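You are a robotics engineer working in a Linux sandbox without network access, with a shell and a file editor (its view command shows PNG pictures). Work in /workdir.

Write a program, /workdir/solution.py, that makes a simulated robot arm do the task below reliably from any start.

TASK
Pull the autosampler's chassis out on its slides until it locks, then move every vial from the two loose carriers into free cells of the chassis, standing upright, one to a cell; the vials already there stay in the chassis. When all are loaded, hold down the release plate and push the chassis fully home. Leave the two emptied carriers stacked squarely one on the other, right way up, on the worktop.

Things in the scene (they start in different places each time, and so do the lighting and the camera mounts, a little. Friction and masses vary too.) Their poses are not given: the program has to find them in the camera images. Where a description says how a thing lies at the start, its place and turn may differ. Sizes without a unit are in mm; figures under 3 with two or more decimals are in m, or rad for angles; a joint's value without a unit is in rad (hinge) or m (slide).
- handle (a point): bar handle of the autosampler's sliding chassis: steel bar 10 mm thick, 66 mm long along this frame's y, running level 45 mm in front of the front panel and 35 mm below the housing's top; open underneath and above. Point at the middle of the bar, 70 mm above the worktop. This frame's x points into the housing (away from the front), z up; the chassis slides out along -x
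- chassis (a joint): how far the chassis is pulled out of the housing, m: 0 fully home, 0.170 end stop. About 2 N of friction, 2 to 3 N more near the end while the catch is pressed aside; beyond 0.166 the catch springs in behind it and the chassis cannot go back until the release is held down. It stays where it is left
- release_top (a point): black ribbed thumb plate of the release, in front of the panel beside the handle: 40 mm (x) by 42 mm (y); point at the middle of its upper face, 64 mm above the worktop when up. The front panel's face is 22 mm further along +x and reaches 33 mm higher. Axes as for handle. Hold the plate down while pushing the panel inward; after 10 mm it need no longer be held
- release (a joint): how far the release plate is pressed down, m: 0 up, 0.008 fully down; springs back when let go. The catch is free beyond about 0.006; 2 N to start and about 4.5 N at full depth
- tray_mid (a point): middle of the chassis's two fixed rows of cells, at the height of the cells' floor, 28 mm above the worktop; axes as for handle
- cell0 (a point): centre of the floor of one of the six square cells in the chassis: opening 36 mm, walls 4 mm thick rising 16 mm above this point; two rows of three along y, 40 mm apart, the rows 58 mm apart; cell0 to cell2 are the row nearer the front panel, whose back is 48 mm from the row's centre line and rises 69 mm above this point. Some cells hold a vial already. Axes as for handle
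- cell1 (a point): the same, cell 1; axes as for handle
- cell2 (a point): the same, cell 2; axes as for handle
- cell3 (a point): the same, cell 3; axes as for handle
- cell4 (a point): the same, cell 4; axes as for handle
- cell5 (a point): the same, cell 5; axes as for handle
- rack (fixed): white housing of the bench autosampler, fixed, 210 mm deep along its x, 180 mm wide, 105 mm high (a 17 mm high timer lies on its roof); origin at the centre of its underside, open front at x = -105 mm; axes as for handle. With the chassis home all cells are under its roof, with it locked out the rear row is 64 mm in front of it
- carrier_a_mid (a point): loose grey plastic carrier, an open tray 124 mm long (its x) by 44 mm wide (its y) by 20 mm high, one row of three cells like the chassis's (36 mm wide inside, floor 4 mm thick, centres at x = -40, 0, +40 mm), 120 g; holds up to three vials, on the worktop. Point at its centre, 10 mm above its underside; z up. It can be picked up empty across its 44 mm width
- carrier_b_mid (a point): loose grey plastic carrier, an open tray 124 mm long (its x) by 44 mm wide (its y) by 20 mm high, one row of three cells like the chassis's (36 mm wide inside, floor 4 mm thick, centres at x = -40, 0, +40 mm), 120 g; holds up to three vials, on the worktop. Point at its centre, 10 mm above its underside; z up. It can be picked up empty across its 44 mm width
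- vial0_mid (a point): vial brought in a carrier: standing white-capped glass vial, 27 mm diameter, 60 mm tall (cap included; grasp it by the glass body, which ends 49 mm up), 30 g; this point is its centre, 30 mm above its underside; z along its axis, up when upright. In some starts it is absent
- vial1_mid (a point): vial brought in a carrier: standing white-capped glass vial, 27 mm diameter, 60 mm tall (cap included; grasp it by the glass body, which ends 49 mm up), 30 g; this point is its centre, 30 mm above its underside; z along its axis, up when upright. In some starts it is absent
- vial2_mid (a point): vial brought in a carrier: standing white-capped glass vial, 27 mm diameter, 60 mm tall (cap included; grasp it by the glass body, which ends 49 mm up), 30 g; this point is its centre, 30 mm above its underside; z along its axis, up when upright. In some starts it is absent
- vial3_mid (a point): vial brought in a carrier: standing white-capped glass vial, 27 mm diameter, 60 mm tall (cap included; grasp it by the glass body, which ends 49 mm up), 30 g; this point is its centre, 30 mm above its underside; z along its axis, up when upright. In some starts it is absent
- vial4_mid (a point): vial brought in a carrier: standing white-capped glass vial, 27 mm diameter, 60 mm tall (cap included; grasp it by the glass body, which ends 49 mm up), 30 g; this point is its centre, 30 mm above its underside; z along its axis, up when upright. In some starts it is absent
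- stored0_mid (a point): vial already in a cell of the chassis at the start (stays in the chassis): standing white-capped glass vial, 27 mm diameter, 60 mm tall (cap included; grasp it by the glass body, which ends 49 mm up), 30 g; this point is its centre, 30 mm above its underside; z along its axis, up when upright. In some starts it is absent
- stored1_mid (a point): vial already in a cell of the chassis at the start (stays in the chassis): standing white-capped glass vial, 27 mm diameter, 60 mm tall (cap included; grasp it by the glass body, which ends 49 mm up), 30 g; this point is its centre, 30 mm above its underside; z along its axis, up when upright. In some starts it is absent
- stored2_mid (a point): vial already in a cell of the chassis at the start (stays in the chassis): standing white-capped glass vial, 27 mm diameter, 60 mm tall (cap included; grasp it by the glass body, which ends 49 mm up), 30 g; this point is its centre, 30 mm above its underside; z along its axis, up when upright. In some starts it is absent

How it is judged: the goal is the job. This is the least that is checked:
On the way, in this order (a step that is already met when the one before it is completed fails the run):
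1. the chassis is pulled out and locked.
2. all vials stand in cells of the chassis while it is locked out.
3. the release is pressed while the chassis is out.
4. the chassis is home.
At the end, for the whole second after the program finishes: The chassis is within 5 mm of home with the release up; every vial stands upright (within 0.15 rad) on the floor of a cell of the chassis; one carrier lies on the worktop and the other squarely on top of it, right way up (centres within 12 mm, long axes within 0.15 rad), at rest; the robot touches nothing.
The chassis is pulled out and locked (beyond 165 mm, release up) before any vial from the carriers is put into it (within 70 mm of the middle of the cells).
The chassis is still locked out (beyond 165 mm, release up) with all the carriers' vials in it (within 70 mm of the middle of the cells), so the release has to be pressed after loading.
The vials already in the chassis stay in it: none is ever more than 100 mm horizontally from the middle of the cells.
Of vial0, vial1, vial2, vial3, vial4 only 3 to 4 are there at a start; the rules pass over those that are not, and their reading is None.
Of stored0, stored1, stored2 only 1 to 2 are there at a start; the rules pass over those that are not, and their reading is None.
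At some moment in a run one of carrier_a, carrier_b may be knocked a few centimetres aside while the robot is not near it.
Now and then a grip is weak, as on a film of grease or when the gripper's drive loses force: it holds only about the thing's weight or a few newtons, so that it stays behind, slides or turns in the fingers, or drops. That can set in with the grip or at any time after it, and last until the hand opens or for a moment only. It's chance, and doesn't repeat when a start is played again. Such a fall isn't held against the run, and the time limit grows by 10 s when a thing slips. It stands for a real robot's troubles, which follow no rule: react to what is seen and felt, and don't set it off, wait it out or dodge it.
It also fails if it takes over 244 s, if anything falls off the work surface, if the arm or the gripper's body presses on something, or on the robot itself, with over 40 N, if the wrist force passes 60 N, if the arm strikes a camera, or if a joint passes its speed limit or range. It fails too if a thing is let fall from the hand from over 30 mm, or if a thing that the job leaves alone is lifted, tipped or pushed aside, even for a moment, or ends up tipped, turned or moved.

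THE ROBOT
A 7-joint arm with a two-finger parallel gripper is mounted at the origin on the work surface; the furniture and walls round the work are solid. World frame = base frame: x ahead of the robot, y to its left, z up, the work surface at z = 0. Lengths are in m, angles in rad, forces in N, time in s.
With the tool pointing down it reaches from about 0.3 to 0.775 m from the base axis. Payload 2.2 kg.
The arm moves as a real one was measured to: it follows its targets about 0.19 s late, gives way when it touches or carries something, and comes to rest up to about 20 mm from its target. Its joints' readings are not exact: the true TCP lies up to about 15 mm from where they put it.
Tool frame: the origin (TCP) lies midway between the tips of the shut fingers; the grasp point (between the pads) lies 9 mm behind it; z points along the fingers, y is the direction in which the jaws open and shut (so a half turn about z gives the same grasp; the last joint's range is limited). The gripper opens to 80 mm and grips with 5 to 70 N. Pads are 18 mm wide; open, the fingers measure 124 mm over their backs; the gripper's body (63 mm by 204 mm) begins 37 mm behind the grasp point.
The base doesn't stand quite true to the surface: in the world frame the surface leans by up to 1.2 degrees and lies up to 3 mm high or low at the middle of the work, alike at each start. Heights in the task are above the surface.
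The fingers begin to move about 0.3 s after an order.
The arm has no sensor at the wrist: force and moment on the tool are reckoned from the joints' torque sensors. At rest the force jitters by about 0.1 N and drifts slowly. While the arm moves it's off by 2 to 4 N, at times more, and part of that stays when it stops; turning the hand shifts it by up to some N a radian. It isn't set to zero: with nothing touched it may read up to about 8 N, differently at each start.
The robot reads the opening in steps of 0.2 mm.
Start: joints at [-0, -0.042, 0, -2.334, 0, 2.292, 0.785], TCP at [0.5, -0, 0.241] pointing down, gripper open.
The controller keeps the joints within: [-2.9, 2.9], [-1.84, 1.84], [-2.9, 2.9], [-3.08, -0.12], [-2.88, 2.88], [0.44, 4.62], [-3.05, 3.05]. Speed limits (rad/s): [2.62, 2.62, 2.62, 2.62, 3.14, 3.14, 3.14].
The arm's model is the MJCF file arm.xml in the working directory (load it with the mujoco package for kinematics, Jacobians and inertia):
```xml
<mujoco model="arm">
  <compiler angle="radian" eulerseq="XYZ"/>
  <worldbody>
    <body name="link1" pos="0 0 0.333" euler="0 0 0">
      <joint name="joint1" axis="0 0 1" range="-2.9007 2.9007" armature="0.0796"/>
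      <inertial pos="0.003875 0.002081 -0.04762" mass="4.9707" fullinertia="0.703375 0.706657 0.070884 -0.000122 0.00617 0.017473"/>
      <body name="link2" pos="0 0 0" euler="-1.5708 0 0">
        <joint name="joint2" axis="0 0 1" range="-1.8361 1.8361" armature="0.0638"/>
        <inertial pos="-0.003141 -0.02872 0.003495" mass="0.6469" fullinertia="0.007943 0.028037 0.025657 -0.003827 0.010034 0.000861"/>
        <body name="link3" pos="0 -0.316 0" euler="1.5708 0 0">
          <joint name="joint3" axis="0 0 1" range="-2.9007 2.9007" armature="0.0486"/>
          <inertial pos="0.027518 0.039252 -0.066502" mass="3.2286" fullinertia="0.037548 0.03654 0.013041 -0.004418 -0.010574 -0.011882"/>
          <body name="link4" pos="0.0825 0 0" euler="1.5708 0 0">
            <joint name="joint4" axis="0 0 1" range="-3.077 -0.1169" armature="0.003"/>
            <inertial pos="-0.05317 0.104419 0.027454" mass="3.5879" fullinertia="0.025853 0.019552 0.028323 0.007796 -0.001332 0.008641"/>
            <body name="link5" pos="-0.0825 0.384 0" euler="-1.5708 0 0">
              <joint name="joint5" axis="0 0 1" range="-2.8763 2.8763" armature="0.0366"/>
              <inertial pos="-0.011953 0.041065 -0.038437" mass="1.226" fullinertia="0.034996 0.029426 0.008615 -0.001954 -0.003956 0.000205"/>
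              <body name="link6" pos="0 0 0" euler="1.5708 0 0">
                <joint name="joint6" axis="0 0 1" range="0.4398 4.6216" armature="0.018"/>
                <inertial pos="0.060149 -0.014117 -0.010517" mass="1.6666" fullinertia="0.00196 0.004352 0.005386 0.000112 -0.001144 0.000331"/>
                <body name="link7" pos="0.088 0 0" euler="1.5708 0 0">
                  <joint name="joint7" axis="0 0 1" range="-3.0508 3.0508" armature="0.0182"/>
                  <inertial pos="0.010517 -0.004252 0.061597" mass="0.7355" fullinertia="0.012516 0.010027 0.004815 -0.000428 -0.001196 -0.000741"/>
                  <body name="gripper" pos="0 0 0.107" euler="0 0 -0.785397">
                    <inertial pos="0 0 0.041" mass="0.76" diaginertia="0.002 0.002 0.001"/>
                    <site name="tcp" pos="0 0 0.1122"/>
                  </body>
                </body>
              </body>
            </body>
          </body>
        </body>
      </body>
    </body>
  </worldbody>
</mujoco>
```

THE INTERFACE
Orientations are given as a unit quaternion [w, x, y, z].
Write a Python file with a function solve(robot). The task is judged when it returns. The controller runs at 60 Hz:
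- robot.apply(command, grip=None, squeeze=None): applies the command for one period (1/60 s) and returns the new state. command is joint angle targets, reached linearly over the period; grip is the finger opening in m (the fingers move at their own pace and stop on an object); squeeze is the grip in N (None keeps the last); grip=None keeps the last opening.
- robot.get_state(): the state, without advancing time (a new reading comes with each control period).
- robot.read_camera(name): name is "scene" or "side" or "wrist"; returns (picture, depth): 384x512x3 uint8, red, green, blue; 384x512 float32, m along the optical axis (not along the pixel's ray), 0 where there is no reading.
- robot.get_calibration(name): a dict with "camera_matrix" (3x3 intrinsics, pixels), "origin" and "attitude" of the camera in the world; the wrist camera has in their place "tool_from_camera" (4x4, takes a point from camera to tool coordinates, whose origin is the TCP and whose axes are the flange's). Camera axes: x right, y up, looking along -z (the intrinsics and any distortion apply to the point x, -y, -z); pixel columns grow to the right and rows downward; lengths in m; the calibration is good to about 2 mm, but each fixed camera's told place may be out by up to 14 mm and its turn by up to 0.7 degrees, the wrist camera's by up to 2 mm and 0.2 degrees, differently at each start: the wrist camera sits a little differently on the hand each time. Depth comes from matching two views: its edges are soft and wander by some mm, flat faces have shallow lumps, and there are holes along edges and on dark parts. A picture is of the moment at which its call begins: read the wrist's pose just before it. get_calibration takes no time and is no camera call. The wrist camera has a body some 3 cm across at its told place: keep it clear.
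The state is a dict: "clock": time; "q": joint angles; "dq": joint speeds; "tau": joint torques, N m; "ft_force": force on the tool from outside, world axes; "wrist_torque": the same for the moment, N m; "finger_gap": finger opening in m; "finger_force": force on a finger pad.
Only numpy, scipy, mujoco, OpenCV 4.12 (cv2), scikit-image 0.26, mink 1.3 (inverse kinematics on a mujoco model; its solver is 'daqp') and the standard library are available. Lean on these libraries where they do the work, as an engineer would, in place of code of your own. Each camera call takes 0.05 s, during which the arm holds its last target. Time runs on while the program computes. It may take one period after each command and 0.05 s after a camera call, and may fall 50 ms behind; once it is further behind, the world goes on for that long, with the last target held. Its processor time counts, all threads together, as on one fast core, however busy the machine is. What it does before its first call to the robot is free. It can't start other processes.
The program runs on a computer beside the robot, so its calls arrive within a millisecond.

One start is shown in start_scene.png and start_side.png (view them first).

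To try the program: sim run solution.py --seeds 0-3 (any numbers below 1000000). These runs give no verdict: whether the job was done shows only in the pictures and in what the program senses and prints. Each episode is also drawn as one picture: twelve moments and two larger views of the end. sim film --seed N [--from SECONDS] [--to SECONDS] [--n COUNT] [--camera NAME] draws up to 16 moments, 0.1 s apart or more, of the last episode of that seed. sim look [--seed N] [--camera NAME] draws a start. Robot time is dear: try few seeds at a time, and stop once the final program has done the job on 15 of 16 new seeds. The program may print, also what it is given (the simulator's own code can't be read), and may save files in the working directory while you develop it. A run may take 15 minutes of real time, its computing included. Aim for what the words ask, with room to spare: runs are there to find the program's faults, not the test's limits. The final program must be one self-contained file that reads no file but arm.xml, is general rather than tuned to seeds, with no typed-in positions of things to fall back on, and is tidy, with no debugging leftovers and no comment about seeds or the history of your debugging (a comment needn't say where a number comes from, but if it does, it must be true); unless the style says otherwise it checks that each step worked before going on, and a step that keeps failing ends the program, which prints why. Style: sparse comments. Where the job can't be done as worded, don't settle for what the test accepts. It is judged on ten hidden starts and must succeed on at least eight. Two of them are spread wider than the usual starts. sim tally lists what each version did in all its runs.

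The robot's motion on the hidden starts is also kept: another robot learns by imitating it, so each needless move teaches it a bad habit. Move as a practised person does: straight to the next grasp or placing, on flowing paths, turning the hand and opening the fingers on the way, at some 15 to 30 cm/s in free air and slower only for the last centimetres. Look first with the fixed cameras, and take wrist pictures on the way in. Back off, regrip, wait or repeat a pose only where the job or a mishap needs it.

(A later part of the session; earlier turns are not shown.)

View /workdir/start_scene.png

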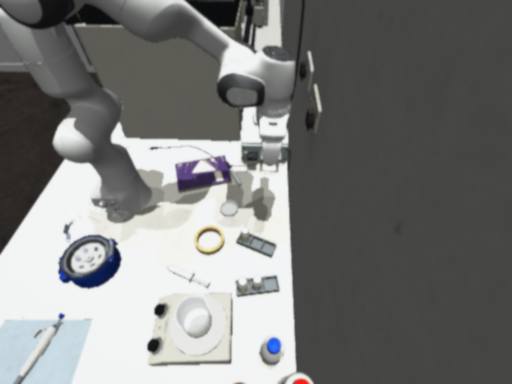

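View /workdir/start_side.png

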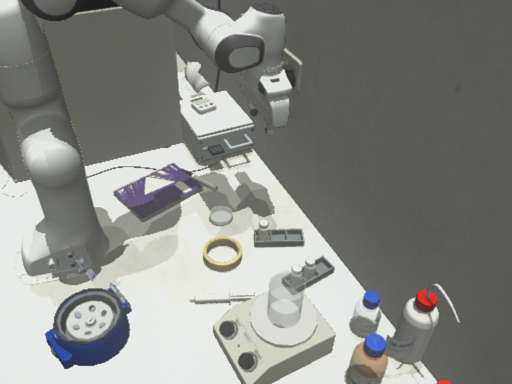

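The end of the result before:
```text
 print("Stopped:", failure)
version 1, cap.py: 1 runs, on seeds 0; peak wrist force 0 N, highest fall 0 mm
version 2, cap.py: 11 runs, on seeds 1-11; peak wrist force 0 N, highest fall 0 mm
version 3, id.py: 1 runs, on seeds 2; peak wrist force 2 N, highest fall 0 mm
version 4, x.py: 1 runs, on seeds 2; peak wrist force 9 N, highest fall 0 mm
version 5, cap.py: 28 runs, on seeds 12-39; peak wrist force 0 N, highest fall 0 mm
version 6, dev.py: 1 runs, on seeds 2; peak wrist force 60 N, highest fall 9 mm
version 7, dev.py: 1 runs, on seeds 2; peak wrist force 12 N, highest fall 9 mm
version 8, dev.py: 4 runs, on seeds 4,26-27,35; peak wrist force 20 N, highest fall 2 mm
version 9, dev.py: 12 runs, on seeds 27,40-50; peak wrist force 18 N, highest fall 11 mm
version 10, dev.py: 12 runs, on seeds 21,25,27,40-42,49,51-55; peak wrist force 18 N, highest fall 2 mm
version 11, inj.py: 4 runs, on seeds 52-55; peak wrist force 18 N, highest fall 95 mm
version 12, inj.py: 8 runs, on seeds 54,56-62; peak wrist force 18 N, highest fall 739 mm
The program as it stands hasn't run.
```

```bash
cd /workdir && cat p_inj.py; tail -40 data/ev_56.txt | cut -c1-220; cat rp.py; cat ed.py
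```

```bash
cd /workdir && cat last.txt | cut -c1-200; ls pics | tail -30
```

```text

_INJ={'n':0,'t':None,'done':False}
_solve2=solve
def solve(robot):
    rng=np.random.default_rng(int(abs(robot.get_calibration('side')['origin'][1])*1e9)%100000+SALT)
    which=rng.integers(0,3);delay=rng.uniform(*DELAY)
    st=getattr(Job,WHAT)
    def stow(self):
        if _INJ['n']==(which if WHAT=='stow_vial' else 0):_INJ['t']=self.arm.now+delay
        _INJ['n']+=1;return st(self)
    if WHAT=='stow_vial':Job.stow_vial=stow
    else:
        def gc(self):
            st(self)
            if _INJ['t'] is None:_INJ['t']=self.arm.now+delay
        Job.grip_carrier=gc
    class Rb:
        def __getattr__(s,k):return getattr(robot,k)
        def apply(s,c,g=None,q=None):
            S=robot.get_state();t=S['clock']
            if _INJ['t'] and _INJ['t']-.3<t<_INJ['t']-.17:
                if not _INJ['done']:print('inject at %.1f (+%.2f)'%(t,delay));_INJ['done']=True
                g=S['finger_gap']+.006
            return robot.apply(c,g,q)
    _solve2(Rb())
  0.20 note_vials        8ms 
  0.00 survey          494ms carriers [461.9, -220.0, 9.6] 1.400 [421.9, -296.0, 9.8] 1.300 vials [458.4, -308.9] [498.3, -229.3] [424.0, -211.7] rack [529.3, 72.6, 6.0] 1.638 wall [638.6, -0.7, 11.4][ 0.9994 -0.0009  0.
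  3.34 glance           10ms 
  3.41 note_front       28ms True[527.5, 73.4, 5.7] 1.641
  3.41 close           197ms None gap 0.0094 f 30.1 lag [0.1, -0.3, 0.6]
  6.67 rescan           93ms carriers [461.9, -212.0, 9.5] 1.220 [421.9, -296.0, 9.8] 1.300 vials [458.4, -308.9] [498.3, -229.3] [424.0, -211.7]
  7.08 plan_vial_grip    6ms 0.11 0.0180 [ 0.4968 -0.2285  0.0581 -0.0203 -0.035   3.2117  0.0534]
  7.93 glance           11ms 
  8.00 note_vials       12ms [496.0, -229.2, 12.9]
  8.00 plan_vial_grip    8ms 0.02 0.0157 [ 0.4948 -0.2281  0.0559 -0.0274 -0.0268  3.2117  0.0104]
  8.43 glance           13ms 
  8.50 note_carrier     20ms True0[454.2, -220.1, 7.6] 1.331[  0.51 400.     0.92]
  8.50 note_vials       12ms [494.5, -228.7, 12.5] [416.2, -210.3, 9.9]
  8.50 close           111ms None gap 0.0261 f 19.6 lag [0.1, -0.5, 0.6]
 10.80 glance           16ms 
 10.80 glance_holding   20ms [0.5, 0.3, 34.2][-0.0132 -0.0137 -0.9998]
 10.87 note_chassis     40ms True[536.5, -97.1, 8.6] 1.639{4}
 12.53 rescan           84ms carriers [454.2, -220.1, 7.6] 1.331 [421.9, -296.0, 9.8] 1.300 vials [458.4, -308.9] [416.2, -210.3]
 11.35 recover         243ms 
 12.67 odd_spots         4ms []
 12.67 odd_spots         0ms []
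 13.35 glance            9ms 
 13.42 note_vials       40ms 
 13.42 note_chassis     28ms True[536.5, -96.7, 9.2] 1.639{4}
 13.42 note_carrier      4ms False0[454.2, -220.1, 7.6] 1.331[0. 0. 0.]
 13.42 note_carrier      8ms False1[421.9, -296.0, 9.8] 1.300[0. 0. 0.]
 17.99 glance           11ms 
 18.06 close           191ms None gap 0.0261 f 24.6 lag [-0.3, -0.5, -0.0]
 20.12 glance           16ms 
 20.12 glance_holding   20ms [22.7, -0.3, 0.6][-0.9552  0.0071 -0.2959]
import sys,time
from lg import load
from a6 import grid
for f in ['head','arm','see','world','job']:exec(open(f'p_{f}.py').read())
np.set_printoptions(precision=3,suppress=True,linewidth=170)
class FA:
    def __init__(s,tag):
        s.log,s.pics,s.cal=load(tag);s.robot=s;s.k=0
    def get_calibration(s,n):return s.cal[n]
    def photograph(s,n):
        while s.pics[s.k][0]!=n:s.k+=1
        o=s.pics[s.k][2];s.t=s.pics[s.k][1];s.k+=1;s.T,s.gap=o[1],o[2];return o
    def seek(s,t):s.k=min(range(len(s.pics)),key=lambda i:abs(s.pics[i][1]-t))
    def tool(s):return s.T
def edit(f,*pairs):
    s=open(f).read()
    for a,b in zip(pairs[::2],pairs[1::2]):
        if isinstance(a,tuple):
            i=s.index(a[0]);j=s.index(a[1],i) if a[1] else len(s);s=s[:i]+b+s[j:]
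        else:
            assert a in s,(f,a);s=s.replace(a,b)
    open(f,'w').write(s)
```

```text
seed 54: ran (40.25 s, 4.15 s of it while the program computed)
  peaks (forces smoothed over 0.04 s; joint_speed as a share of its limit): {'wrist_N': 12.2, 'joint_speed': 0.62}
  printed:
    tag 463411
    inject at 23.1 (+1.11)
    23.7 s, trying to load the vials: the thing slipped out of the fingers
    33.0 s, trying to load the vials: there is no room to grip the fallen vial
    34.2 s, trying to load the vials: there is no room to grip the fallen vial
    35.5 s, trying to load the vials: there is no room to grip the fallen vial
    36.8 s, trying to load the vials: there is no room to grip the fallen vial
    38.1 s, trying to load the vials: there is no room to grip the fallen vial
    Stopped: could not load the vials in 5 tries
seed 56: ran (33.03 s, 12.72 s of it while the program computed)
  peaks (forces smoothed over 0.04 s; joint_speed as a share of its limit): {'wrist_N': 13.17, 'joint_speed': 0.64}
  printed:
    tag 384531
    inject at 10.7 (+1.58)
    11.3 s, trying to load the vials: the thing slipped out of the fingers
    Stopped: there is no room to set the vial down
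seed 57: ran (54.82 s, 3.1 s of it while the program computed)
  peaks (forces smoothed over 0.04 s; joint_speed as a share of its limit): {'wrist_N': 12.89, 'joint_speed': 0.63}
  printed:
    tag 344170
    inject at 16.3 (+0.70)
    16.9 s, trying to load the vials: the thing slipped out of the fingers
    28.0 s, trying to load the vials: there is no room to grip the fallen vial
    34.1 s, trying to load the vials: a vial is nowhere to be seen
    40.7 s, trying to load the vials: a vial is nowhere to be seen
    47.3 s, trying to load the vials: a vial is nowhere to be seen
    53.0 s, trying to load the vials: there is no room to grip the fallen vial
    Stopped: could not load the vials in 5 tries
seed 58: ran (40.06 s, 3.94 s of it while the program computed)
  peaks (forces smoothed over 0.04 s; joint_speed as a share of its limit): {'wrist_N': 18.31, 'joint_speed': 0.81}
  printed:
    tag 047268
    inject at 23.0 (+1.12)
    23.7 s, trying to load the vials: the thing slipped out of the fingers
    33.0 s, trying to load the vials: there is no room to grip the fallen vial
    34.1 s, trying to load the vials: there is no room to grip the fallen vial
    35.4 s, trying to load the vials: there is no room to grip the fallen vial
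    36.8 s, trying to load the vials: there is no room to grip the fallen vial
    38.0 s, trying to load the vials: there is no room to grip the fallen vial
    Stopped: could not load the vials in 5 tries
seed 59: ran (78.18 s, 1.97 s of it while the program computed)
  peaks (forces smoothed over 0.04 s; joint_speed as a share of its limit): {'wrist_N': 14.04, 'joint_speed': 0.64}
  printed:
    tag 223345
    inject at 10.5 (+1.17)
    11.2 s, trying to load the vials: the thing slipped out of the fingers
    stack 0 [0.    0.    0.005] 0.044 3.337944193073474 2.9829789045201656
    stacked [-0.0015 -0.0002  0.0194] -0.005378270632088178
seed 60: ran (29.18 s, 4.0 s of it while the program computed)
  peaks (forces smoothed over 0.04 s; joint_speed as a share of its limit): {'wrist_N': 13.88, 'joint_speed': 0.67}
  printed:
    tag 738843
    inject at 20.1 (+1.67)
    20.8 s, trying to load the vials: the thing slipped out of the fingers
    22.6 s, trying to load the vials: there is no room to grip the fallen vial
    24.1 s, trying to load the vials: there is no room to grip the fallen vial
    25.5 s, trying to load the vials: there is no room to grip the fallen vial
    26.9 s, trying to load the vials: there is no room to grip the fallen vial
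    Stopped: could not load the vials in 5 tries
seed 61: ran (43.35 s, 3.97 s of it while the program computed)
  peaks (forces smoothed over 0.04 s; joint_speed as a share of its limit): {'wrist_N': 11.95, 'joint_speed': 0.65}
  printed:
    tag 242856
    inject at 13.4 (+0.56)
    14.0 s, trying to load the vials: the thing slipped out of the fingers
    36.2 s, trying to load the vials: there is no room to grip the fallen vial
    37.5 s, trying to load the vials: there is no room to grip the fallen vial
    38.7 s, trying to load the vials: there is no room to grip the fallen vial
    40.0 s, trying to load the vials: there is no room to grip the fallen vial
    41.2 s, trying to load the vials: there is no room to grip the fallen vial
    Stopped: could not load the vials in 5 tries
seed 62: ran (70.72 s, 2.82 s of it while the program computed)
  peaks (forces smoothed over 0.04 s; joint_speed as a share of its limit): {'wrist_N': 15.9, 'joint_speed': 0.61}
  printed:
    tag 292625
    inject at 22.4 (+0.89)
    23.0 s, trying to load the vials: the thing slipped out of the fingers
    stack 1 [0.    0.    0.005] 0.044 2.982687541738845 3.411814438536526
    stacked [-0.0003  0.0004  0.0205] -0.004357775912865458
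seed 54 drawn, picture: /workdir/pics/film_84_54.png
seed 56 drawn, picture: /workdir/pics/film_84_56.png
seed 57 drawn, picture: /workdir/pics/film_84_57.png
seed 58 drawn, picture: /workdir/pics/film_84_58.png
seed 59 drawn, picture: /workdir/pics/film_84_59.png
seed 60 drawn, picture: /workdir/pics/film_84_60.png
seed 61 drawn, picture: /workdir/pics/film_84_61.png
seed 62 drawn, picture: /workdir/pics/film_84_62.png
8 run
film_72_40.png
film_72_41.png
film_72_42.png
film_72_49.png
film_72_51.png
film_72_52.png
film_72_53.png
film_72_54.png
film_72_55.png
film_76_52.png
film_76_53.png
film_76_54.png
film_76_55.png
film_84_54.png
film_84_56.png
film_84_57.png
film_84_58.png
film_84_59.png
film_84_60.png
film_84_61.png
film_84_62.png
look_1.png
look_2.png
p.png
part_0_2.png
part_1_2.png
part_2_52.png
t.png
top.png
w.png
```

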